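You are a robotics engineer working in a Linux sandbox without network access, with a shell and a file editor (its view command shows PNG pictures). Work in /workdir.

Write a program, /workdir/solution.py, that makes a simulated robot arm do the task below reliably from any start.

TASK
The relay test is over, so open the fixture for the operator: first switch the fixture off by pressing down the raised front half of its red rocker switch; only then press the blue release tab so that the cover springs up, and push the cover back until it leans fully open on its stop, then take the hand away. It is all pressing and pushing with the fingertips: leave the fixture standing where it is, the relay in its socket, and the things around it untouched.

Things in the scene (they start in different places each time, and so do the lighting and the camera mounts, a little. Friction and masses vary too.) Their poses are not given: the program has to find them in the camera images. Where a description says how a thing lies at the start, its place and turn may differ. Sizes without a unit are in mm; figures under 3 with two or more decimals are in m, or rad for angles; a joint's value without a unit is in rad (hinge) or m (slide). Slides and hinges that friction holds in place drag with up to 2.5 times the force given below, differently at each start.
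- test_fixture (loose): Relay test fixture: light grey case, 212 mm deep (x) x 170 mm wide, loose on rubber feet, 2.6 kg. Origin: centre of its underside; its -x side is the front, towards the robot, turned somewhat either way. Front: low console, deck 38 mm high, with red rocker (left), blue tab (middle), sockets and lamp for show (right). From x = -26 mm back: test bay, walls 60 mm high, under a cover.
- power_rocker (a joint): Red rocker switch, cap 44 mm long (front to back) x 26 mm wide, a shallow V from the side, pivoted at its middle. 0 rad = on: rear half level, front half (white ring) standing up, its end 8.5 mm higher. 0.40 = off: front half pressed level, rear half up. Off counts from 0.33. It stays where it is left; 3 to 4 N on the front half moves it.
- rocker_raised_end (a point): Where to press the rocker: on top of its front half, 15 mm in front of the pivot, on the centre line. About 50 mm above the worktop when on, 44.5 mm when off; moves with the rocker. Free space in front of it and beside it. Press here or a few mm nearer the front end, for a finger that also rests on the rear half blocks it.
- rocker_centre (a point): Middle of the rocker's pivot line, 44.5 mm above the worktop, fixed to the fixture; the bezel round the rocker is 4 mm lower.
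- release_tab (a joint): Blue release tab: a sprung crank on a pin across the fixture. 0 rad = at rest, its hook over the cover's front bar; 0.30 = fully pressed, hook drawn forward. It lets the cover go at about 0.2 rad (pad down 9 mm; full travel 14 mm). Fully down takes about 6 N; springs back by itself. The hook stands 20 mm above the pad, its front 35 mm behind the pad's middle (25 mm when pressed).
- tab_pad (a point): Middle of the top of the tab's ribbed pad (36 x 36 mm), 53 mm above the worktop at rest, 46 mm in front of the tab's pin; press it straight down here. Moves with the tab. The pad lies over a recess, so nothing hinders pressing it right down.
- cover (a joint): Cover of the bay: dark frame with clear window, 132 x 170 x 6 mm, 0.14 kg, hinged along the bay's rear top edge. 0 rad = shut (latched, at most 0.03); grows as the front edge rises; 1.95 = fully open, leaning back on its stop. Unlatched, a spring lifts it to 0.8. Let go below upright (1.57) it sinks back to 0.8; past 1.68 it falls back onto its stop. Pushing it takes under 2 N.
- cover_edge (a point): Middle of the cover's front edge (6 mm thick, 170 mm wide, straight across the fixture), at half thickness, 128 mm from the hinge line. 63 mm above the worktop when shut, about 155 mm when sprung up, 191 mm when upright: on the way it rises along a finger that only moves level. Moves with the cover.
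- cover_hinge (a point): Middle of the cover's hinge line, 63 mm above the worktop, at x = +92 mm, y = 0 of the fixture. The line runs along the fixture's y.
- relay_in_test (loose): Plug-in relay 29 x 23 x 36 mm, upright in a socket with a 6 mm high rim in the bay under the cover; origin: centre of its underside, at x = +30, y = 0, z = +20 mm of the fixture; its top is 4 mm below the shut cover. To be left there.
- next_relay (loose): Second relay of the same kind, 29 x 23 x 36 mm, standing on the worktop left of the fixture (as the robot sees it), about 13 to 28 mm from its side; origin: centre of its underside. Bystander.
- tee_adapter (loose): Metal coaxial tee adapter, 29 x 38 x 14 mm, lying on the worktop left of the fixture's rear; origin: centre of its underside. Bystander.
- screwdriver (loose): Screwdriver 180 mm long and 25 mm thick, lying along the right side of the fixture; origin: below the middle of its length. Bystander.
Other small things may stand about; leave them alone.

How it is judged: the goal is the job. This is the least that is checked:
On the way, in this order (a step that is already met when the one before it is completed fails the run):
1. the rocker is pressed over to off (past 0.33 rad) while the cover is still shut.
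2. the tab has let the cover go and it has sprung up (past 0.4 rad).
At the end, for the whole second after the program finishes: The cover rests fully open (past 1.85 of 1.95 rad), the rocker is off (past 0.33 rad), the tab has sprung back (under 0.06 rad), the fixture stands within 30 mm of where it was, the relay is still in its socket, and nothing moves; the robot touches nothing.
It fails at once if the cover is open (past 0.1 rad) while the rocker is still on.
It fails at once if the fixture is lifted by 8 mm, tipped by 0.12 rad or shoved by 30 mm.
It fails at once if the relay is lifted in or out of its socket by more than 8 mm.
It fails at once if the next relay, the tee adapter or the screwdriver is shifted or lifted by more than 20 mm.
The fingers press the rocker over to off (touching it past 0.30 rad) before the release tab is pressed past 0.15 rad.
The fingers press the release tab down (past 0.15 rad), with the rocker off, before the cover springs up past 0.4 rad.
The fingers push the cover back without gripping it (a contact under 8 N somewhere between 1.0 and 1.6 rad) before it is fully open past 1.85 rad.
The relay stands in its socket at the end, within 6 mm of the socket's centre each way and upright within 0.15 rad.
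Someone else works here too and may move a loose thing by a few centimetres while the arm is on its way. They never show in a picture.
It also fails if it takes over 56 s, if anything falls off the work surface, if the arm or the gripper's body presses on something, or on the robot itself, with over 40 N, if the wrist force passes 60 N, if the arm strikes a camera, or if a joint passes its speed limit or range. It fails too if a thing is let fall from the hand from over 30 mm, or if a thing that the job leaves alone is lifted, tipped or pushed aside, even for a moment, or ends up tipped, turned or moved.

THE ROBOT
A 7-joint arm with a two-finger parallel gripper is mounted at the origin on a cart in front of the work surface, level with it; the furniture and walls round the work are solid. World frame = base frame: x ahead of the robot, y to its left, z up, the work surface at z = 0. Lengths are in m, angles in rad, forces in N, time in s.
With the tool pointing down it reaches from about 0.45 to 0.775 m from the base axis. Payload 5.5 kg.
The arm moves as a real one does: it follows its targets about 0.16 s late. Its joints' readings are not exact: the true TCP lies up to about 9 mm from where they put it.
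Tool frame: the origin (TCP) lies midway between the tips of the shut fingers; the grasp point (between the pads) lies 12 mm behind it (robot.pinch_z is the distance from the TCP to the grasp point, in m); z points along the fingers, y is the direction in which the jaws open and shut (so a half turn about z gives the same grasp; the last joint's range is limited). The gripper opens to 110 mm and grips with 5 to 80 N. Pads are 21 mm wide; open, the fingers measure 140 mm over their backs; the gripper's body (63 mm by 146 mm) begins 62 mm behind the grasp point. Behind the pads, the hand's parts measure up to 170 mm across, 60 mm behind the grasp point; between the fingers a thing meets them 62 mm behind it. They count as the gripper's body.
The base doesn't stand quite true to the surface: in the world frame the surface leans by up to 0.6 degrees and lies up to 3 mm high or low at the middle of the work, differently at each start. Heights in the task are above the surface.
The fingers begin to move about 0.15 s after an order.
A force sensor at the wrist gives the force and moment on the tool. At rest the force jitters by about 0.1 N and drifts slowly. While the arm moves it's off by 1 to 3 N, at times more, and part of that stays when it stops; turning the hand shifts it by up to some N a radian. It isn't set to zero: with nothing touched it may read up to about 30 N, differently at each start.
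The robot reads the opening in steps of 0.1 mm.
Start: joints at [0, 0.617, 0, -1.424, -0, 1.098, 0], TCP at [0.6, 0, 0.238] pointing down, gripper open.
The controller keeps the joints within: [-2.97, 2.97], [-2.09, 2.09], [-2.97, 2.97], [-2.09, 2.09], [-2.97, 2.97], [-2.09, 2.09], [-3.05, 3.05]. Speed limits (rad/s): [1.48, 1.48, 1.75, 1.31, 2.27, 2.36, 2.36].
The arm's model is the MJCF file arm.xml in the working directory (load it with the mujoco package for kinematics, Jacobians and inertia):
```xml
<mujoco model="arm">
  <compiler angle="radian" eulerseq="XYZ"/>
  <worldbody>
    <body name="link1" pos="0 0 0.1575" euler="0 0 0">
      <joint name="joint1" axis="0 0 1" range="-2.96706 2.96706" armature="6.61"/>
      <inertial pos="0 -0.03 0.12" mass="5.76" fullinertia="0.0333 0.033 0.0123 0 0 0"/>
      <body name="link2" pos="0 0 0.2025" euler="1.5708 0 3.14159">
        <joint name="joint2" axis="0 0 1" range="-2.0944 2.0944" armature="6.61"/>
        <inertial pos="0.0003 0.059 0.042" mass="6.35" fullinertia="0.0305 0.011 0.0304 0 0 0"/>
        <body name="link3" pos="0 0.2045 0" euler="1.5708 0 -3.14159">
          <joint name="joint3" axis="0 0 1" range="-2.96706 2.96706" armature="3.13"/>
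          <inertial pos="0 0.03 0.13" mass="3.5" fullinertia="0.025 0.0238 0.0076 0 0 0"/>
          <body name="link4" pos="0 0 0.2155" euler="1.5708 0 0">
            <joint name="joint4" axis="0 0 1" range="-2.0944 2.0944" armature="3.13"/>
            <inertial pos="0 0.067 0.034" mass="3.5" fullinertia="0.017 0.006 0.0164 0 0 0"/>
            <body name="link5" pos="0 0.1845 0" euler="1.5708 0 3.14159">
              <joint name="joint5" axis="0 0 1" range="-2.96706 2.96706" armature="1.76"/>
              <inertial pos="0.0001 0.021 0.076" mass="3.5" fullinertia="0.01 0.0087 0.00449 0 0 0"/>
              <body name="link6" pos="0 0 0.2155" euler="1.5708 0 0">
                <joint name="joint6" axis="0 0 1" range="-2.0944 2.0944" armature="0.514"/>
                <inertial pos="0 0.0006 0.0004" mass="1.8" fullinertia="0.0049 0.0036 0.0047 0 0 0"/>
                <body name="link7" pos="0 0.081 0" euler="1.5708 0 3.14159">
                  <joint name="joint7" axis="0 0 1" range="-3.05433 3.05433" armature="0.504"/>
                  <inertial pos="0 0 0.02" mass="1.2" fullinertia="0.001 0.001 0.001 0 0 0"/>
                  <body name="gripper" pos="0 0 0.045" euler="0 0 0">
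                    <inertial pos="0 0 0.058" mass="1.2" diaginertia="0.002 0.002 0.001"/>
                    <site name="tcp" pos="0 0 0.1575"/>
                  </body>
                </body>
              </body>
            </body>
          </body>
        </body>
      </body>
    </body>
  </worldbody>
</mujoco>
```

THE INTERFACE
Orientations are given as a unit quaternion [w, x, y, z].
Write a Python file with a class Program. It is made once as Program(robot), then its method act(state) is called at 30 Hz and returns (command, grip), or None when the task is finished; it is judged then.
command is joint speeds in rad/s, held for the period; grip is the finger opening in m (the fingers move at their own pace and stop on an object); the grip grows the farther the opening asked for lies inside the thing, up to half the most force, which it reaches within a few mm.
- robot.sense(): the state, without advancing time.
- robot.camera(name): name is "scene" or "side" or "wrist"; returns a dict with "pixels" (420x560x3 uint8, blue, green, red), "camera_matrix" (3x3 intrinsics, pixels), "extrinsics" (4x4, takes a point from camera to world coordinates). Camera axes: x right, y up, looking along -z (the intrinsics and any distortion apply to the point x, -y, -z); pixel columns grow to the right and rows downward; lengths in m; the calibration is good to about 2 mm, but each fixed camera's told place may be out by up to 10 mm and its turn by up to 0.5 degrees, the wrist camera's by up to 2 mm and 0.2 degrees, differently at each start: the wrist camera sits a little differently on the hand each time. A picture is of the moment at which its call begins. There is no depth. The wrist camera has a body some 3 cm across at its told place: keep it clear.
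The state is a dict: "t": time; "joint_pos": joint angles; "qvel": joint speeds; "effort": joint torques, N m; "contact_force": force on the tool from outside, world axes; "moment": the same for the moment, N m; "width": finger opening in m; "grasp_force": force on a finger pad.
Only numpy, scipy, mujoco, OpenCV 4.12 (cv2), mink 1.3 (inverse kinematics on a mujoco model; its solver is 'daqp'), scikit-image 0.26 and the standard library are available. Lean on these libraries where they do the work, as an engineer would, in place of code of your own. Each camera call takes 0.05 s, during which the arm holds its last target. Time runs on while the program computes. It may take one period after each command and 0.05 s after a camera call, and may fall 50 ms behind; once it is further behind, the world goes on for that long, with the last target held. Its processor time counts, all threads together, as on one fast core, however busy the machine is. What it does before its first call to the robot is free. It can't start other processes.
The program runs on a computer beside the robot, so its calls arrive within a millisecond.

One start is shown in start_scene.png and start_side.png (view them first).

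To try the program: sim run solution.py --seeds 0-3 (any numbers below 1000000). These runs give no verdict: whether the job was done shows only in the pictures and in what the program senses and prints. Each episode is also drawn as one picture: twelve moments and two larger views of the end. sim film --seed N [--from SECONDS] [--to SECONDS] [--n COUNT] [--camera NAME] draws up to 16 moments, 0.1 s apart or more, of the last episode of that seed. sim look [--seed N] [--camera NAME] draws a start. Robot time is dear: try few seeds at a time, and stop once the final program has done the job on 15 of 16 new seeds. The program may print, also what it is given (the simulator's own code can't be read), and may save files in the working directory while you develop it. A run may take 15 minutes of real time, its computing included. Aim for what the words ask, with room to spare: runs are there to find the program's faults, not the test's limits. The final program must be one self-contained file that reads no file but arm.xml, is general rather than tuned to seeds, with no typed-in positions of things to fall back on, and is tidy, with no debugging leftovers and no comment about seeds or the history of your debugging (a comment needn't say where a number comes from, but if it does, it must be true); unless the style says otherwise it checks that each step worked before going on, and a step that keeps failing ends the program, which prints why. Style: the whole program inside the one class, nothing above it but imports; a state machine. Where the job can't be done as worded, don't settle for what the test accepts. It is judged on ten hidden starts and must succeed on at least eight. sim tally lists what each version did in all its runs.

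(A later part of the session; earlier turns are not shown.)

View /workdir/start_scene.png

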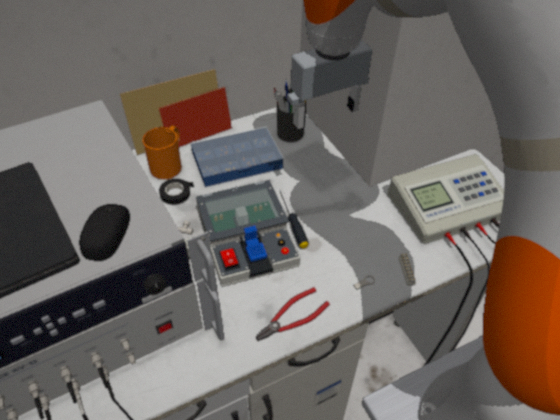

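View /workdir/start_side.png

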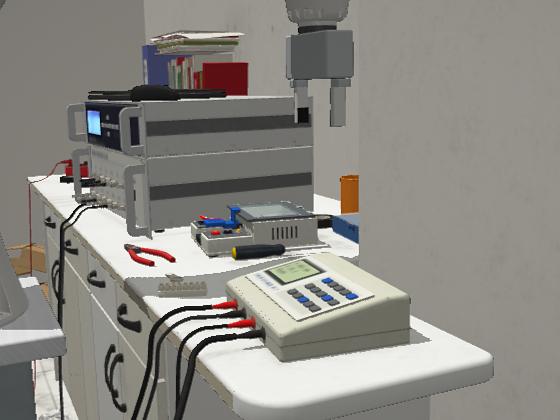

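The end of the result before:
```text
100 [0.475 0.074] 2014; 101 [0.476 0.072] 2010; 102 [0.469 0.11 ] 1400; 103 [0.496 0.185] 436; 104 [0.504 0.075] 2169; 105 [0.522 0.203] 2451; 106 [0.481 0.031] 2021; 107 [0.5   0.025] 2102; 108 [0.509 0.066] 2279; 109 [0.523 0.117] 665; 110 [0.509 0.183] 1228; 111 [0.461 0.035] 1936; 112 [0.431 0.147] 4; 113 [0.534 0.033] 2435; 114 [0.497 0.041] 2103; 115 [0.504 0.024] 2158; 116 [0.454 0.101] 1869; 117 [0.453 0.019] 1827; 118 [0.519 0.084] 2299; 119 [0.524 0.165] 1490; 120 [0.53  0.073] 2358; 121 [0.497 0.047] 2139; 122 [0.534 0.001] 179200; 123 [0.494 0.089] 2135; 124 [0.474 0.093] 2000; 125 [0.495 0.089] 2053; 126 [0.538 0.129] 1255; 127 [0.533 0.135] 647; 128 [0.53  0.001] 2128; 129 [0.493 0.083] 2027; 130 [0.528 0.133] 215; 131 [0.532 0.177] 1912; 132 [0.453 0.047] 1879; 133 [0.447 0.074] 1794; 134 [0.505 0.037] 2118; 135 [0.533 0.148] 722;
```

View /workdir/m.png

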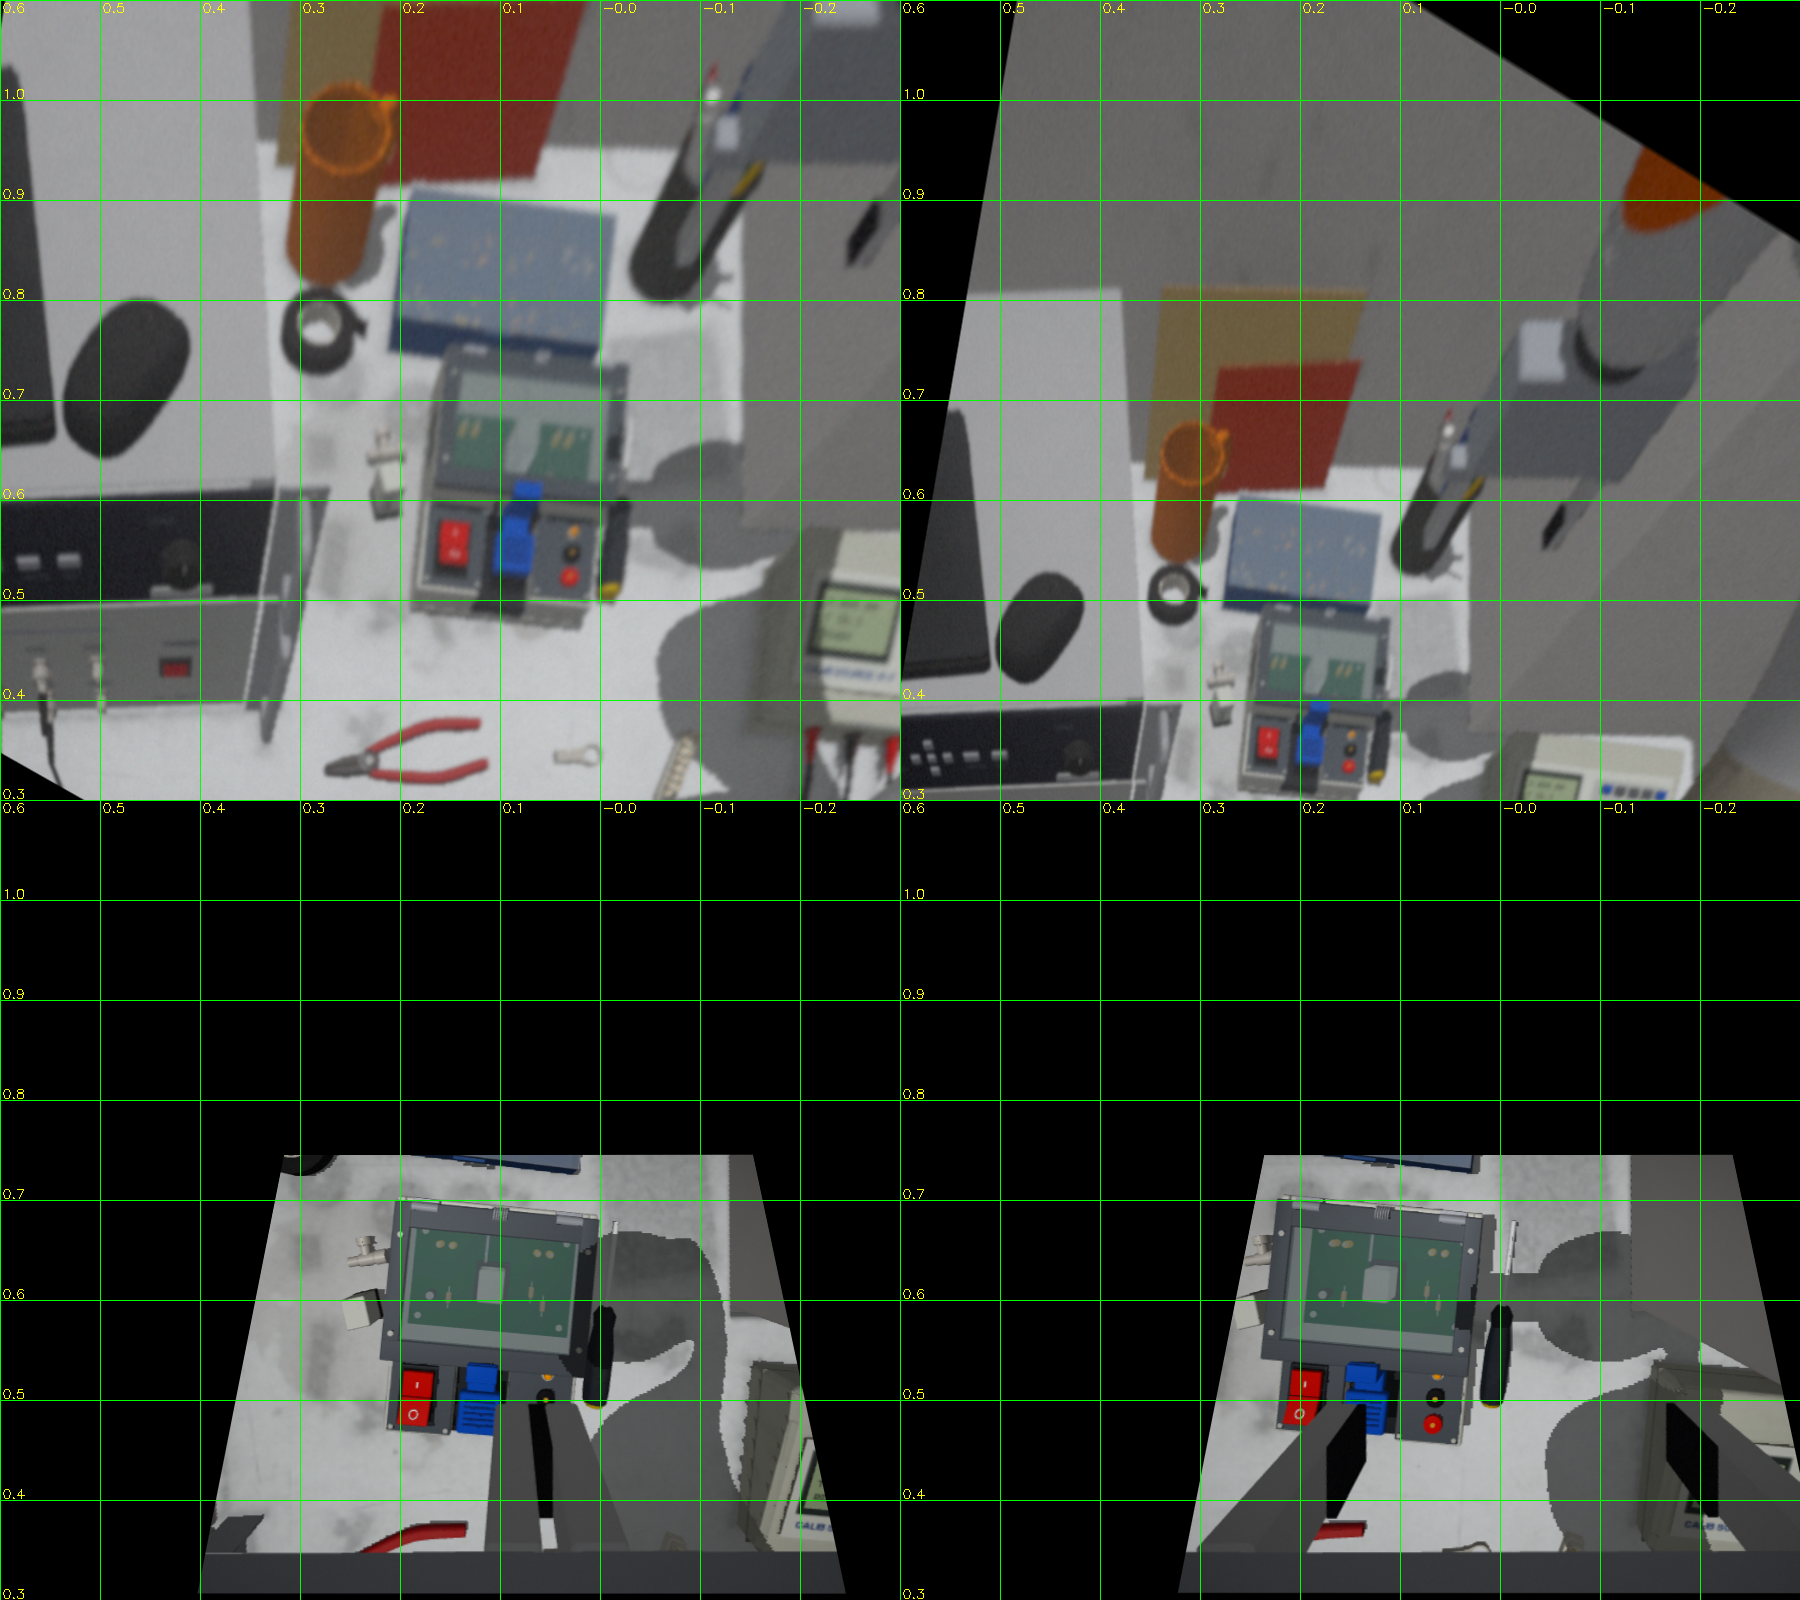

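```bash
cd /workdir; cat > solution.py <<'E'
import itertools

import cv2
import mink
import mujoco
import numpy as np
from scipy.optimize import least_squares
from scipy.spatial.transform import Rotation, Slerp


class Program:
    """Switches the relay test fixture off, releases its cover and pushes the cover open.

    A state machine: each state is a generator that yields joint speeds and returns the next
    state. The fingers stay shut, and the hand is turned half round so that the wrist camera is
    on the robot's side, away from the swinging cover. All aiming is done with the wrist camera,
    which shares the fingers' joint reading errors. A fixture pose is (x, y, z, yaw).
    """

    DT = 1 / 30
    TIME_LIMIT = 52.0
    MAX_VISITS = 6
    MAX_TRIES = 3

    # Arm.
    JOINT_SPEEDS = 0.7 * np.array([1.48, 1.48, 1.75, 1.31, 2.27, 2.36, 2.36])
    JOINT_MARGIN = 0.03
    TRAVEL_SPEED = 0.12
    TURN_SPEED = 0.4
    PRESS_SPEED = 0.006
    PRESS_FORCE = 11.0
    BUMP_FORCE = 10.0
    FINGER_HALF_DEPTH = 0.0105

    # The fixture, in its own frame.
    ROCKER_PIVOT = np.array([-0.0755, 0.056, 0.0445])
    ROCKER_THROW = 0.40
    TAB_PAD = np.array([-0.0805, 0.0, 0.053])
    TAB_MIDDLE = np.array([-0.068, 0.0, 0.056])
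    TAB_BOXES = (((-0.0985, -0.0625), (-0.018, 0.018), (0.045, 0.053)),
                 ((-0.0650, -0.0350), (-0.0115, 0.0115), (0.040, 0.050)),
                 ((-0.0460, -0.0380), (-0.0120, 0.0120), (0.045, 0.073)),
                 ((-0.0460, -0.0310), (-0.0125, 0.0125), (0.067, 0.073)))
    ROCKER_HALF = ((0.0, 0.022), (-0.013, 0.013), (-0.003, 0.0))
    SOCKET = (-0.090, -0.057, 0.0075, 0.039, 0.043)
    HINGE = np.array([0.092, 0.0, 0.063])
    COVER_LENGTH = 0.128

    # Places for the fingertips, in the fixture's frame.
    CONSOLE_VIEW = np.array([-0.050, 0.0, 0.135])
    SPRUNG_VIEW = np.array([-0.020, 0.0, 0.200])
    OPEN_VIEW = np.array([0.060, 0.0, 0.230])
    PARKED = np.array([-0.060, 0.0, 0.260])
    ROCKER_PRESS = ROCKER_PIVOT + [-0.019, 0.0, 0.0]
    TAB_PRESS = TAB_PAD + [-0.006, 0.0, 0.0]
    ROCKER_ROLL = 0.12
    PUSH_LEAN = 0.3
    PUSH_RADIUS = 0.114

    def __init__(self, robot):
        self.model = mujoco.MjModel.from_xml_path("arm.xml")
        self.config = mink.Configuration(self.model)
        self.tip_task = mink.FrameTask("tcp", "site", position_cost=100.0,
                                       orientation_cost=[2.0, 2.0, 1.0])
        self.posture_task = mink.PostureTask(self.model, cost=[0, 0, 0.5, 0, 0.3, 0, 0])
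        self.posture_task.set_target(np.zeros(7))
        speeds = {f"joint{i + 1}": v for i, v in enumerate(self.JOINT_SPEEDS)}
        self.limits = [
            mink.ConfigurationLimit(self.model, 0.3, min_distance_from_limits=self.JOINT_MARGIN),
            mink.VelocityLimit(self.model, speeds)]
        self.robot = robot
        self.sensed = None
        self.target = None
        self.pose = None
        self.visits = {}
        self.machine = self.run()

    def act(self, state):
        self.sensed = state
        speeds = next(self.machine, None)
        return None if speeds is None else (speeds, 0.0)

    def run(self):
        self.config.update(np.array(self.sensed["joint_pos"]))
        state = self.find_fixture
        while state is not None:
            state = yield from state()

    # ------------------------------------------------------------------ states

    def find_fixture(self):
        yield from self.wait(0.1)
        self.pose = self.spot_fixture(self.robot.camera("scene"))
        print("coarse", self.pose)
        yield from self.turn_hand_to(self.CONSOLE_VIEW + [0, 0, 0.03])
        for k in range(2):
            yield from self.wait(0.4)
            v = self.robot.camera("wrist")
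            r = self.fit_console(v, self.spot_fixture(v), 0.0); print(r); self.pose = r[0]
            yield from self.move(self.CONSOLE_VIEW)
        yield from self.move(self.ROCKER_PRESS + [0, 0, 0.025], roll=self.ROCKER_ROLL)
        yield from self.wait(0.4); v = self.robot.camera("wrist"); print(self.fit_console(v, self.pose, 0.0))
        print((yield from self.press(self.ROCKER_PRESS + [0, 0, 0.014], 0.019)))
        yield from self.move(self.CONSOLE_VIEW)
        yield from self.wait(0.4); v = self.robot.camera("wrist"); r = self.fit_console(v, self.pose, 0.2); print(r)
        if r[1] < 0.25: return None
        yield from self.move(self.TAB_PRESS + [0, 0, 0.03])
        yield from self.wait(0.4); v = self.robot.camera("wrist"); print(self.fit_console(v, self.pose, 0.4))
        print((yield from self.press(self.TAB_PRESS + [0, 0, 0.005], 0.022)))
        yield from self.move(self.CONSOLE_VIEW)
        yield from self.wait(0.4); v = self.robot.camera("wrist"); print(self.fit_console(v, self.pose, 0.4))
        yield from self.move(self.SPRUNG_VIEW, lean=self.PUSH_LEAN)
        yield from self.wait(0.4); v = self.robot.camera("wrist"); print(self.fit_console(v, self.pose, 0.4))
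        self.robot.camera("scene"); self.robot.camera("side")
        yield from self.move(self.push_point(0.6) + [-0.025, 0, 0], lean=self.PUSH_LEAN)
        yield from self.move(self.push_point(0.6), lean=self.PUSH_LEAN)
        yield from self.follow(lambda u: self.hand_pose(self.push_point(0.6 + 1.25 * u), self.PUSH_LEAN), 3.5)
        yield from self.wait(0.4); self.robot.camera("wrist")
        yield from self.move(self.OPEN_VIEW, lean=self.PUSH_LEAN)
        yield from self.wait(0.4); self.robot.camera("wrist")
        yield from self.move(self.PARKED)
        yield from self.wait(0.4); self.robot.camera("wrist")

    # ------------------------------------------------------------------ motion

    def hand_pose(self, point, lean=0.0, roll=0.0):
        """World pose of the hand with its tips at a point of the fixture.

        lean tips the wrist towards the robot's base, roll tips it to the robot's right.
        """
        tip = self.to_world(self.pose, point)
        bearing = np.arctan2(tip[1], tip[0])
        turn = Rotation.from_euler("ZYXZX", [0] * 5) if False else (
            Rotation.from_euler("ZYX", [bearing, -lean, roll])
            * Rotation.from_euler("ZX".lower()[::-1], [np.pi, self.pose[3] - bearing]))
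        return tip, turn

    def solve_step(self, tip, turn):
        """Advances the commanded joints one period towards a hand pose; returns their speeds."""
        rotation = mink.SO3.from_matrix(turn.as_matrix())
        self.tip_task.set_target(mink.SE3.from_rotation_and_translation(rotation, tip))
        speeds = mink.solve_ik(self.config, [self.tip_task, self.posture_task], self.DT, "daqp",
                               damping=2.0, limits=self.limits)
        self.config.integrate_inplace(speeds, self.DT)
        self.target = tip, turn
        return speeds

    def ease(self, seconds):
        """Progress from 0 to 1, one value a period, starting and ending at rest."""
        steps = max(int(seconds / self.DT), 2)
        return (1 - np.cos(np.pi * np.arange(1, steps + 1) / steps)) / 2

    def wait(self, seconds):
        for _ in range(round(seconds / self.DT)):
            yield np.zeros(7)

    def turn_hand_to(self, point):
        """Moves in joint space to a point, turning the hand half round the shorter way."""
        start = self.config.q
        pad = self.to_world(self.pose, self.TAB_PAD)
        guess = start.copy()
        guess[6] = -2.8 if np.arctan2(pad[1], pad[0]) > self.pose[3] - 0.05 else 2.8
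        self.config.update(guess)
        goal = self.hand_pose(point)
        for _ in range(40):
            self.solve_step(*goal)
        swing = self.config.q - start
        seconds = max(np.pi / 2 * np.max(np.abs(swing) / self.JOINT_SPEEDS), 1.0)
        for share in np.diff(self.ease(seconds), prepend=0.0):
            yield swing * share / self.DT

    def follow(self, path, seconds):
        for progress in self.ease(seconds):
            yield self.solve_step(*path(progress))

    def move(self, point, lean=0.0, roll=0.0, speed=TRAVEL_SPEED):
        """Moves the fingertips in a straight line to a point of the fixture."""
        (start, start_turn), (end, end_turn) = self.target, self.hand_pose(point, lean, roll)
        turns = Slerp([0, 1], Rotation.concatenate([start_turn, end_turn]))
        seconds = 0.25 + max(np.linalg.norm(end - start) / speed,
                             (end_turn * start_turn.inv()).magnitude() / self.TURN_SPEED)
        yield from self.follow(lambda u: (start + u * (end - start), turns(u)), seconds)

    def press(self, point, depth):
        start, turn = self.target
        top = self.to_world(self.pose, point)
        rest = np.array(self.sensed["contact_force"])
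        yield from self.follow(lambda u: (start + u * (top - start), turn), 0.7)
        for down in np.arange(0, depth, self.PRESS_SPEED * self.DT):
            if self.sensed["contact_force"][2] - rest[2] > self.PRESS_FORCE:
                break
            yield self.solve_step(top - [0, 0, down], turn)
        low = self.target[0]
        yield from self.wait(0.3)
        yield from self.follow(lambda u: (low + u * (start - low), turn), 1.0)
        return down

    def cover_points(self, angle, along, across, above):
        """Fixture-frame points from distances along the cover, across it and above its middle."""
        cos, sin = np.cos(angle), np.sin(angle)
        return self.HINGE + np.stack(np.broadcast_arrays(
            above * sin - along * cos, across, along * sin + above * cos), axis=-1)

    def push_point(self, angle):
        """Where the fingertips are when their leading edge is under the cover's front bar."""
        leading = np.array([np.cos(self.PUSH_LEAN), 0.0, np.sin(self.PUSH_LEAN)])
        return (self.cover_points(angle, self.PUSH_RADIUS, 0.0, -0.003)
                - self.FINGER_HALF_DEPTH * leading)

    # ------------------------------------------------------------------ vision

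    @staticmethod
    def to_world(pose, points):
        cos, sin = np.cos(pose[3]), np.sin(pose[3])
        return points @ np.array([[cos, sin, 0], [-sin, cos, 0], [0, 0, 1]]) + pose[:3]

    @staticmethod
    def project(view, points):
        camera = view["extrinsics"]
        local = (points - camera[:3, 3]) @ camera[:3, :3] * [1, -1, -1]
        pixels = local @ view["camera_matrix"].T
        return pixels[..., :2] / pixels[..., 2:]

    @staticmethod
    def unproject(view, pixels, height):
        """Where the rays through some pixels meet the level plane at a height."""
        camera = view["extrinsics"]
        local = np.c_[pixels, np.ones(len(pixels))] @ np.linalg.inv(view["camera_matrix"]).T
        rays = local * [1, -1, -1] @ camera[:3, :3].T
        return camera[:3, 3] + rays * (height - camera[2, 3]) / rays[:, 2:]

    @staticmethod
    def box(spans):
        return np.array(list(itertools.product(*spans)))

    @staticmethod
    def colour_blobs(view):
        """Outlines of the red patches and of the blue patches in a picture."""
        hsv = cv2.cvtColor(view["pixels"], cv2.COLOR_BGR2HSV)
        red = (cv2.inRange(hsv, (0, 120, 40), (8, 255, 255))
               | cv2.inRange(hsv, (170, 120, 40), (180, 255, 255)))
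        blue = cv2.inRange(hsv, (100, 130, 35), (122, 255, 255))
        blobs = []
        for mask in (red, blue):
            mask = cv2.morphologyEx(mask, cv2.MORPH_CLOSE, np.ones((3, 3), np.uint8))
            outlines, _ = cv2.findContours(mask, cv2.RETR_EXTERNAL, cv2.CHAIN_APPROX_NONE)
            blobs.append([o[:, 0].astype(float) for o in outlines if cv2.contourArea(o) > 40])
        return blobs

    def spot_fixture(self, view):
        """Rough pose from a rocker-sized red patch left of a tab-sized blue one, or None."""
        def patches(outlines, height, area):
            for outline in outlines:
                flat = self.unproject(view, outline, height)[:, :2].astype(np.float32)
                moments = cv2.moments(flat * 1000)
                misfit = abs(np.log(max(moments["m00"] * 1e-6, 1e-9) / area))
                if misfit < 0.8:
                    yield np.array([moments["m10"], moments["m01"]]) / moments["m00"] / 1000, misfit

        reds, blues = self.colour_blobs(view)
        expected = (self.ROCKER_PIVOT - self.TAB_MIDDLE)[:2]
        best, best_cost = None, np.inf
        for (rocker, red_misfit), (tab, blue_misfit) in itertools.product(
                patches(reds, self.ROCKER_PIVOT[2], 0.044 * 0.026),
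                patches(blues, self.TAB_MIDDLE[2], 0.070 * 0.034)):
            ratio = complex(*(rocker - tab)) / complex(*expected)
            stretch, yaw = abs(abs(ratio) - 1), np.angle(ratio)
            cost = red_misfit + blue_misfit + 3 * stretch
            if stretch < 0.3 and abs(yaw) < 1.1 and cost < best_cost:
                offset = self.to_world(np.array([0, 0, 0, yaw]), self.TAB_MIDDLE)
                best, best_cost = np.array([*(tab - offset[:2]), 0.0, yaw]), cost
        return best

    def console_parts(self, rocker_angle):
        """The red and the blue parts of the console, each as the corners of a convex solid."""
        half = self.box(self.ROCKER_HALF)
        rear = Rotation.from_rotvec([0, -rocker_angle, 0]).apply(half)
        front = Rotation.from_rotvec([0, self.ROCKER_THROW - rocker_angle, 0]).apply(half * [-1, 1, 1])
        x, y, radius, *heights = self.SOCKET
        socket = np.array([(x + radius * np.cos(a), y + radius * np.sin(a), z)
                           for a in np.arange(12) * np.pi / 6 for z in heights])
        return ([rear + self.ROCKER_PIVOT, front + self.ROCKER_PIVOT, socket],
                [self.box(spans) for spans in self.TAB_BOXES])

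    @staticmethod
    def outline_distance(corners, pixels):
        """Signed distance of pixels from the convex hull of some corners, positive outside."""
        hull = corners[cv2.convexHull(corners.astype(np.float32), returnPoints=False)[:, 0]]
        sides = np.roll(hull, -1, axis=0) - hull
        normals = sides[:, ::-1] * [1, -1] / np.linalg.norm(sides, axis=1, keepdims=True)
        return (pixels @ normals.T - np.sum(hull * normals, axis=1)).max(axis=1)

    def clear_of_hand(self, view, pixels):
        """Which pixels of a wrist picture are inside it and not at or behind the hand."""
        u, v = np.moveaxis(pixels, -1, 0)
        height, width = view["pixels"].shape[:2]
        return ((u > 2) & (u < width - 3) & (v > 2) & (v < 375)
                & ~((v > 258) & (u > 228) & (u < 360 + (v - 258) * .35)))

    def fit_console(self, view, pose, rocker_angle):
        """Fits pose and rocker angle to the red and blue outlines in a wrist picture."""
        def distances(unknowns, outlines):
            return [np.min([self.outline_distance(
                self.project(view, self.to_world(unknowns, part)), pixels) for part in parts], axis=0)
                for parts, pixels in zip(self.console_parts(unknowns[4]), outlines)]

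        unknowns = np.array([*pose, rocker_angle])
        outlines = [np.vstack([np.empty((0, 2)), *blobs])[::2] for blobs in self.colour_blobs(view)]
        outlines = [pixels[self.clear_of_hand(view, pixels)] for pixels in outlines]
        outlines = [pixels[d < 30] for pixels, d in zip(outlines, distances(unknowns, outlines))]
        for scale in (4.0, 1.0):
            fit = least_squares(lambda x: np.concatenate(distances(x, outlines)), unknowns,
                                loss="cauchy", f_scale=scale, x_scale=[1, 1, 2, 20, 200],
                                max_nfev=15, ftol=1e-3)
            unknowns = fit.x
        return unknowns[:4], unknowns[4], np.mean(np.abs(fit.fun) < 2.0), len(fit.fun)
E
python3 - <<'E'
s=open('/workdir/solution.py').read()
a=s.index('        turn = Rotation.from_euler("ZYXZX"'); b=s.index('        return tip, turn\n')
s=s[:a]+'''        turn = (Rotation.from_euler("ZYX", [bearing, -lean, roll])
                * Rotation.from_euler("xz", [np.pi, self.pose[3] - bearing]))
'''+s[b:]
open('/workdir/solution.py','w').write(s)
E
cat > devtail.py <<'E'


import pickle, time
np.set_printoptions(precision=4, suppress=True, linewidth=160)
Base = Program
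class Rec:
    def __init__(s, r, p): s.r=r; s.p=p; s.shots=[]
    def sense(s): return s.r.sense()
    def camera(s, n):
        st=s.r.sense(); v=s.r.camera(n)
        s.shots.append(dict(v, name=n, t=st['t'], q=st['joint_pos'], pose=None if s.p.pose is None else s.p.pose.copy())); return v
class Program(Base):
    def __init__(s, robot):
        s.rec=Rec(robot, s); Base.__init__(s, s.rec); s.log=[]
    def act(s, st):
        try: out=Base.act(s, st)
        except Exception:
            import traceback; print(traceback.format_exc()); out=None
        s.log.append((dict(st), s.config.q.copy(), None if s.pose is None else s.pose.copy()))
        if out is None:
            f='d/r_%d.pkl'%int(time.time()*10); pickle.dump((s.rec.shots, s.log), open(f,'wb')); print(f)
        return out
E
cat > t1.py <<'E'
import numpy as np,cv2,pickle,glob,time
from solution import Program
np.set_printoptions(precision=3,suppress=True,linewidth=160)
S,L=pickle.load(open(sorted(glob.glob('d/ex*'))[0],'rb'))
p=Program(None)
for s in range(100,136): print(s,p.spot_fixture(dict(S[1],pixels=cv2.imread(f'looks/scene_{s}.png'))))
for s in S[3:8]:
    g=p.spot_fixture(s);t=time.time();print(g,p.fit_console(s,g,0) if g is not None else 0,time.time()-t)
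# kinematics
q0=L[0][0]['joint_pos']
for pose in [(.53,.03,0,0),(.5,.03,0,0),(.53,.04,0,.05),(.53,.04,0,.12),(.53,.04,0,.3),(.53,.04,0,-.55),(.61,.2,0,.3),(.61,.2,0,-.3),(.53,.18,0,.3),(.62,.03,0,-.55),(.62,.03,0,.1)]:
    p=Program(None);p.pose=np.array(pose,float);p.config.update(q0);print(pose)
    list(p.turn_hand_to(p.CONSOLE_VIEW))
    for n,g in [('rock',p.move(p.ROCKER_PRESS,roll=p.ROCKER_ROLL)),('view',p.move(p.CONSOLE_VIEW)),('tab',p.move(p.TAB_PRESS-[0,0,.014])),('spr',p.move(p.SPRUNG_VIEW,.3)),('pre',p.move(p.push_point(.6)-[.025,0,0],.3)),('push',p.move(p.push_point(1.85),.3))]:
        t=time.time();v=np.array(list(g));t=(time.time()-t)/len(v);e=p.tip_task.compute_error(p.config)
        print('  ',n,p.config.q,e[:3]*1000,e[3:],abs(v).max().round(2),abs(v[-1]).max().round(3),round(t*1000,1))
E
python3 t1.py
```

```text
100 [ 0.546  0.06   0.    -0.035]
101 [ 0.514  0.068  0.    -0.   ]
102 [ 0.507  0.085  0.    -0.127]
103 [0.516 0.151 0.    0.038]
104 [ 0.527  0.04   0.    -0.409]
105 [ 0.559  0.187  0.    -0.131]
106 [0.536 0.037 0.    0.12 ]
107 [0.548 0.036 0.    0.166]
108 [0.559 0.051 0.    0.046]
109 [ 0.537  0.093  0.    -0.252]
110 [ 0.554  0.144  0.    -0.017]
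111 [ 0.504  0.015  0.    -0.002]
112 [ 0.483  0.133  0.    -0.104]
113 [0.547 0.018 0.    0.025]
114 [ 0.556  0.02   0.    -0.085]
115 [0.527 0.008 0.    0.077]
116 [ 0.514  0.076  0.    -0.14 ]
117 [ 0.457  0.007  0.    -0.113]
118 [ 0.545  0.067  0.    -0.247]
119 [ 0.536  0.126  0.    -0.174]
120 [ 0.549  0.077  0.    -0.027]
121 [ 0.525  0.007  0.    -0.333]
122 [ 0.491  0.152  0.    -0.132]
123 [ 0.523  0.044  0.    -0.415]
124 [ 0.533  0.076  0.    -0.193]
125 [ 0.546  0.045  0.    -0.63 ]
126 [ 0.554  0.113  0.    -0.154]
127 [0.526 0.117 0.    0.039]
128 [ 0.548 -0.006  0.     0.093]
129 [ 0.535  0.061  0.    -0.062]
130 [ 0.52   0.101  0.    -0.11 ]
131 [0.566 0.172 0.    0.106]
132 [ 0.5    0.027  0.    -0.111]
133 [ 0.486  0.043  0.    -0.404]
134 [ 0.531  0.02   0.    -0.14 ]
135 [0.558 0.129 0.    0.204]
[ 0.594  0.112  0.    -0.069] (array([ 0.592,  0.109, -0.   , -0.11 ]), np.float64(0.03821152944332577), np.float64(0.9064748201438849), 139) 0.0660548210144043
[ 0.593  0.11   0.    -0.081] (array([ 0.593,  0.108,  0.   , -0.105]), np.float64(0.039073989593010595), np.float64(0.927461139896373), 193) 0.051239967346191406
[0.601 0.117 0.    0.051] (array([ 0.593,  0.107,  0.001, -0.104]), np.float64(0.03174732186202713), np.float64(0.8583333333333333), 240) 0.08319377899169922
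[ 0.595  0.109  0.    -0.068] (array([ 0.594,  0.108,  0.001, -0.099]), np.float64(0.03548698355550518), np.float64(0.8717948717948718), 273) 0.06891536712646484
[ 0.594  0.112  0.    -0.061] (array([ 0.595,  0.108,  0.003, -0.095]), np.float64(0.03459165885762249), np.float64(0.9202127659574468), 188) 0.05640387535095215
(0.53, 0.03, 0, 0)
   rock [ 0.024  0.693  0.13  -1.989  0.039  0.475 -3.024] [-0.001  0.007  0.   ] [ 0.019 -0.    -0.027] 0.32 0.046 0.4
   view [ 0.034  0.544  0.041 -1.88  -0.041  0.718 -3.024] [ 0.001  0.003 -0.001] [ 0.006 -0.002 -0.018] 0.32 0.044 0.3
   tab [ 0.049  0.697  0.025 -1.991 -0.045  0.456 -3.024] [-0.001  0.002  0.001] [ 0.004  0.001 -0.008] 0.38 0.058 0.3
   spr [ 0.041  0.352  0.028 -2.006 -0.043  0.483 -3.024] [ 0.     0.005 -0.   ] [ 0.009 -0.001 -0.015] 0.33 0.008 0.3
   pre [ 0.047  0.494  0.021 -2.064 -0.049  0.324 -3.024] [-0.057  0.006 -0.011] [ 0.007  0.04  -0.008] 0.38 0.017 0.3
   push [ 0.025  0.637  0.037 -1.631 -0.059  0.571 -3.024] [0.003 0.004 0.   ] [ 0.008 -0.004 -0.02 ] 0.47 0.067 0.3
(0.5, 0.03, 0, 0)
   rock [ 0.031  0.664  0.131 -2.064  0.046  0.441 -3.024] [-0.017  0.009 -0.001] [ 0.021  0.01  -0.025] 0.33 0.035 0.2
   view [ 0.039  0.495  0.038 -1.968 -0.038  0.678 -3.024] [ 0.001  0.003 -0.001] [ 0.005 -0.002 -0.016] 0.33 0.044 0.4
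   tab [ 0.056  0.669  0.022 -2.064 -0.04   0.426 -3.024] [-0.023  0.003 -0.001] [ 0.004  0.017 -0.007] 0.39 0.017 0.5
   spr [ 0.046  0.307  0.025 -2.064 -0.038  0.501 -3.024] [-0.042  0.008 -0.001] [ 0.011  0.03  -0.015] 0.34 0.009 0.3
   pre [ 0.049  0.48   0.024 -2.064 -0.042  0.444 -3.024] [-0.203  0.018 -0.026] [ 0.016  0.145 -0.01 ] 0.3 0.018 0.3
   push [ 0.028  0.583  0.034 -1.728 -0.056  0.529 -3.024] [ 0.003  0.004 -0.   ] [ 0.008 -0.003 -0.018] 0.46 0.063 0.3
(0.53, 0.04, 0, 0.05)
   rock [ 0.023  0.692  0.149 -1.994  0.006  0.471 -3.024] [-0.001  0.008 -0.001] [ 0.022 -0.    -0.034] 0.33 0.047 0.3
   view [ 0.033  0.545  0.065 -1.878 -0.066  0.719 -3.024] [ 0.002  0.006 -0.001] [ 0.01  -0.002 -0.029] 0.33 0.045 0.2
   tab [ 0.049  0.698  0.044 -1.989 -0.078  0.457 -3.024] [-0.001  0.003  0.001] [ 0.006  0.001 -0.015] 0.38 0.058 0.2
   spr [ 0.047  0.353  0.045 -2.005 -0.068  0.484 -3.024] [ 0.001  0.007 -0.001] [ 0.013 -0.001 -0.023] 0.33 0.008 0.2
   pre [ 0.055  0.495  0.033 -2.064 -0.078  0.322 -3.024] [-0.054  0.006 -0.011] [ 0.009  0.038 -0.013] 0.38 0.017 0.2
   push [ 0.04   0.639  0.052 -1.628 -0.081  0.573 -3.024] [ 0.003  0.006 -0.   ] [ 0.011 -0.004 -0.027] 0.47 0.067 0.2
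(0.53, 0.04, 0, 0.12)
   rock [ 0.066  0.684  0.068 -2.006  0.149  0.47   3.009] [-0.002  0.001  0.002] [ 0.009  0.003 -0.002] 0.33 0.051 0.3
   view [ 0.097  0.544 -0.04  -1.878  0.046  0.718  3.024] [ 0.002 -0.005 -0.001] [-0.009 -0.003  0.025] 0.33 0.048 0.4
   tab [ 0.09   0.698 -0.032 -1.989  0.057  0.457  3.024] [-0.001 -0.002  0.001] [-0.005  0.001  0.011] 0.38 0.058 0.3
   spr [ 0.096  0.353 -0.034 -2.005  0.053  0.484  3.024] [ 0.001 -0.006 -0.001] [-0.01  -0.001  0.018] 0.33 0.008 0.3
   pre [ 0.089  0.495 -0.026 -2.064  0.06   0.322  3.024] [-0.054 -0.006 -0.01 ] [-0.008  0.038  0.01 ] 0.38 0.017 0.3
   push [ 0.109  0.639 -0.043 -1.628  0.067  0.573  3.024] [ 0.003 -0.005 -0.   ] [-0.01  -0.004  0.023] 0.47 0.067 0.3
(0.53, 0.04, 0, 0.3)
   rock [ 0.008  0.674  0.089 -2.033  0.122  0.452  2.813] [-0.002  0.     0.002] [ 0.01   0.006 -0.005] 0.35 0.068 0.3
   view [ 0.062  0.546 -0.014 -1.874  0.014  0.72   2.878] [ 0.002 -0.001 -0.   ] [-0.002 -0.002  0.003] 0.35 0.053 0.4
   tab [ 0.034  0.701 -0.002 -1.982  0.002  0.461  2.873] [-0.001  0.     0.001] [-0.     0.002 -0.   ] 0.37 0.056 0.2
   spr [ 0.066  0.354 -0.    -2.003  0.002  0.485  2.905] [ 0. -0. -0.] [-0.001 -0.     0.001] 0.33 0.013 0.3
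   pre [ 0.059  0.495 -0.001 -2.064 -0.001  0.317  2.901] [-0.047 -0.011 -0.009] [-0.008  0.034 -0.   ] 0.38 0.017 0.2
   push [ 0.115  0.635 -0.002 -1.635  0.003  0.569  2.952] [0.002 0.    0.   ] [-0.    -0.003  0.001] 0.46 0.066 0.2
(0.53, 0.04, 0, -0.55)
   rock [ 0.159  0.757  0.072 -1.829  0.118  0.57  -2.477] [-0.001  0.001  0.001] [ 0.006 -0.004 -0.002] 0.26 0.032 0.2
   view [ 0.145  0.562 -0.014 -1.846  0.013  0.734 -2.469] [-0.    -0.001 -0.   ] [-0.001  0.     0.002] 0.26 0.033 0.3
   tab [ 0.186  0.72  -0.003 -1.933  0.006  0.49  -2.415] [-0.001  0.     0.001] [0.    0.002 0.002] 0.35 0.05 0.3
   spr [ 0.1    0.36  -0.001 -1.993 -0.005  0.488 -2.486] [ 0.001  0.001 -0.   ] [ 0.002 -0.001 -0.002] 0.34 0.031 0.3
   pre [ 0.119  0.5    0.001 -2.064  0.002  0.289 -2.475] [-0.012  0.009 -0.003] [0.006 0.01  0.001] 0.37 0.028 0.3
   push [-0.03   0.607  0.004 -1.685 -0.008  0.548 -2.61 ] [ 0.002 -0.     0.   ] [ 0.    -0.003 -0.002] 0.4 0.057 0.4
(0.61, 0.2, 0, 0.3)
   rock [ 0.265  0.834  0.145 -1.659 -0.012  0.663 -3.024] [-0.001  0.008 -0.   ] [ 0.019  0.    -0.045] 0.3 0.046 0.5
   view [ 0.273  0.736  0.075 -1.521 -0.078  0.885 -3.024] [ 0.002  0.007 -0.001] [ 0.01  -0.003 -0.04 ] 0.29 0.05 0.4
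   tab [ 0.28   0.841  0.061 -1.648 -0.089  0.656 -3.024] [-0.001  0.005  0.   ] [ 0.009  0.001 -0.026] 0.33 0.055 0.4
   spr [ 0.28   0.558  0.06  -1.674 -0.082  0.611 -3.024] [ 0.001  0.007 -0.001] [ 0.012 -0.001 -0.03 ] 0.27 0.008 0.3
   pre [ 0.288  0.655  0.046 -1.766 -0.091  0.424 -3.024] [-0.001  0.004  0.001] [ 0.009  0.001 -0.019] 0.32 0.069 0.4
   push [ 0.283  0.858  0.065 -1.221 -0.091  0.759 -3.024] [0.006 0.007 0.001] [ 0.012 -0.006 -0.041] 0.55 0.097 0.4
(0.61, 0.2, 0, -0.3)
   rock [ 0.39   0.913  0.06  -1.472  0.098  0.767 -2.484] [-0.  0.  0.] [ 0.004 -0.002 -0.002] 0.21 0.032 0.4
   view [ 0.372  0.754 -0.011 -1.484  0.01   0.903 -2.485] [ 0. -0. -0.] [-0.001 -0.     0.001] 0.21 0.028 0.4
   tab [ 0.405  0.867 -0.002 -1.587  0.004  0.689 -2.442] [-0.001  0.     0.001] [0.001 0.002 0.001] 0.31 0.048 0.4
   spr [ 0.335  0.565  0.001 -1.661 -0.003  0.616 -2.503] [ 0.     0.001 -0.   ] [ 0.001 -0.    -0.001] 0.28 0.019 0.4
   pre [ 0.353  0.667  0.    -1.741  0.001  0.435 -2.49 ] [-0.001  0.001  0.001] [0.001 0.002 0.001] 0.31 0.065 0.4
   push [ 0.228  0.82   0.003 -1.291 -0.005  0.727 -2.607] [ 0.003 -0.001  0.001] [-0.001 -0.004 -0.002] 0.46 0.079 0.4
(0.53, 0.18, 0, 0.3)
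   rock [ 0.277  0.726  0.145 -1.911  0.005  0.52  -3.024] [-0.001  0.008 -0.   ] [ 0.021 -0.    -0.036] 0.31 0.046 0.3
   view [ 0.287  0.592  0.064 -1.792 -0.066  0.758 -3.024] [ 0.002  0.006 -0.001] [ 0.01  -0.002 -0.03 ] 0.31 0.045 0.4
   tab [ 0.3    0.731  0.045 -1.906 -0.076  0.507 -3.024] [-0.001  0.003  0.001] [ 0.007  0.001 -0.017] 0.36 0.056 0.4
   spr [ 0.298  0.405  0.047 -1.925 -0.068  0.512 -3.024] [ 0.001  0.007 -0.001] [ 0.012 -0.001 -0.024] 0.31 0.008 0.3
   pre [ 0.307  0.528  0.032 -2.013 -0.079  0.303 -3.024] [-0.001  0.004  0.001] [ 0.006  0.002 -0.012] 0.36 0.076 0.3
   push [ 0.292  0.691  0.053 -1.533 -0.081  0.616 -3.024] [ 0.004  0.006 -0.   ] [ 0.011 -0.004 -0.029] 0.49 0.072 0.4
(0.62, 0.03, 0, -0.55)
   rock [ 0.122  0.877  0.061 -1.553  0.103  0.723 -2.506] [-0.  0.  0.] [ 0.004 -0.002 -0.002] 0.21 0.031 0.3
   view [ 0.105  0.714 -0.012 -1.561  0.011  0.866 -2.504] [ 0. -0. -0.] [-0.001 -0.     0.001] 0.22 0.029 0.4
   tab [ 0.138  0.835 -0.002 -1.662  0.004  0.647 -2.459] [-0.001  0.     0.001] [0.001 0.002 0.001] 0.31 0.048 0.6
   spr [ 0.067  0.525  0.001 -1.729 -0.003  0.588 -2.52 ] [ 0.     0.001 -0.   ] [ 0.001 -0.    -0.001] 0.29 0.02 0.4
   pre [ 0.085  0.632  0.    -1.809  0.001  0.402 -2.508] [-0.001  0.     0.001] [0.001 0.002 0.001] 0.32 0.066 0.3
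   push [-0.04   0.778  0.003 -1.37  -0.005  0.69  -2.625] [ 0.003 -0.001  0.   ] [-0.001 -0.003 -0.002] 0.45 0.074 0.3
(0.62, 0.03, 0, 0.1)
   rock [ 0.046  0.794  0.051 -1.74   0.133  0.622  3.016] [-0.002  0.001  0.001] [ 0.006  0.003 -0.001] 0.3 0.049 0.3
   view [ 0.069  0.697 -0.041 -1.594  0.045  0.849  3.024] [ 0.002 -0.004 -0.001] [-0.007 -0.003  0.025] 0.3 0.052 0.3
   tab [ 0.063  0.811 -0.035 -1.717  0.052  0.616  3.024] [-0.001 -0.003  0.001] [-0.005  0.001  0.014] 0.34 0.054 0.3
   spr [ 0.07   0.518 -0.037 -1.741  0.051  0.583  3.024] [ 0.    -0.005 -0.   ] [-0.008 -0.001  0.019] 0.28 0.008 0.3
   pre [ 0.063  0.621 -0.028 -1.831  0.057  0.392  3.024] [-0.001 -0.003  0.001] [-0.005  0.002  0.011] 0.33 0.07 0.3
   push [ 0.079  0.812 -0.044 -1.307  0.064  0.719  3.024] [ 0.005 -0.005  0.001] [-0.009 -0.005  0.027] 0.53 0.088 0.3
```

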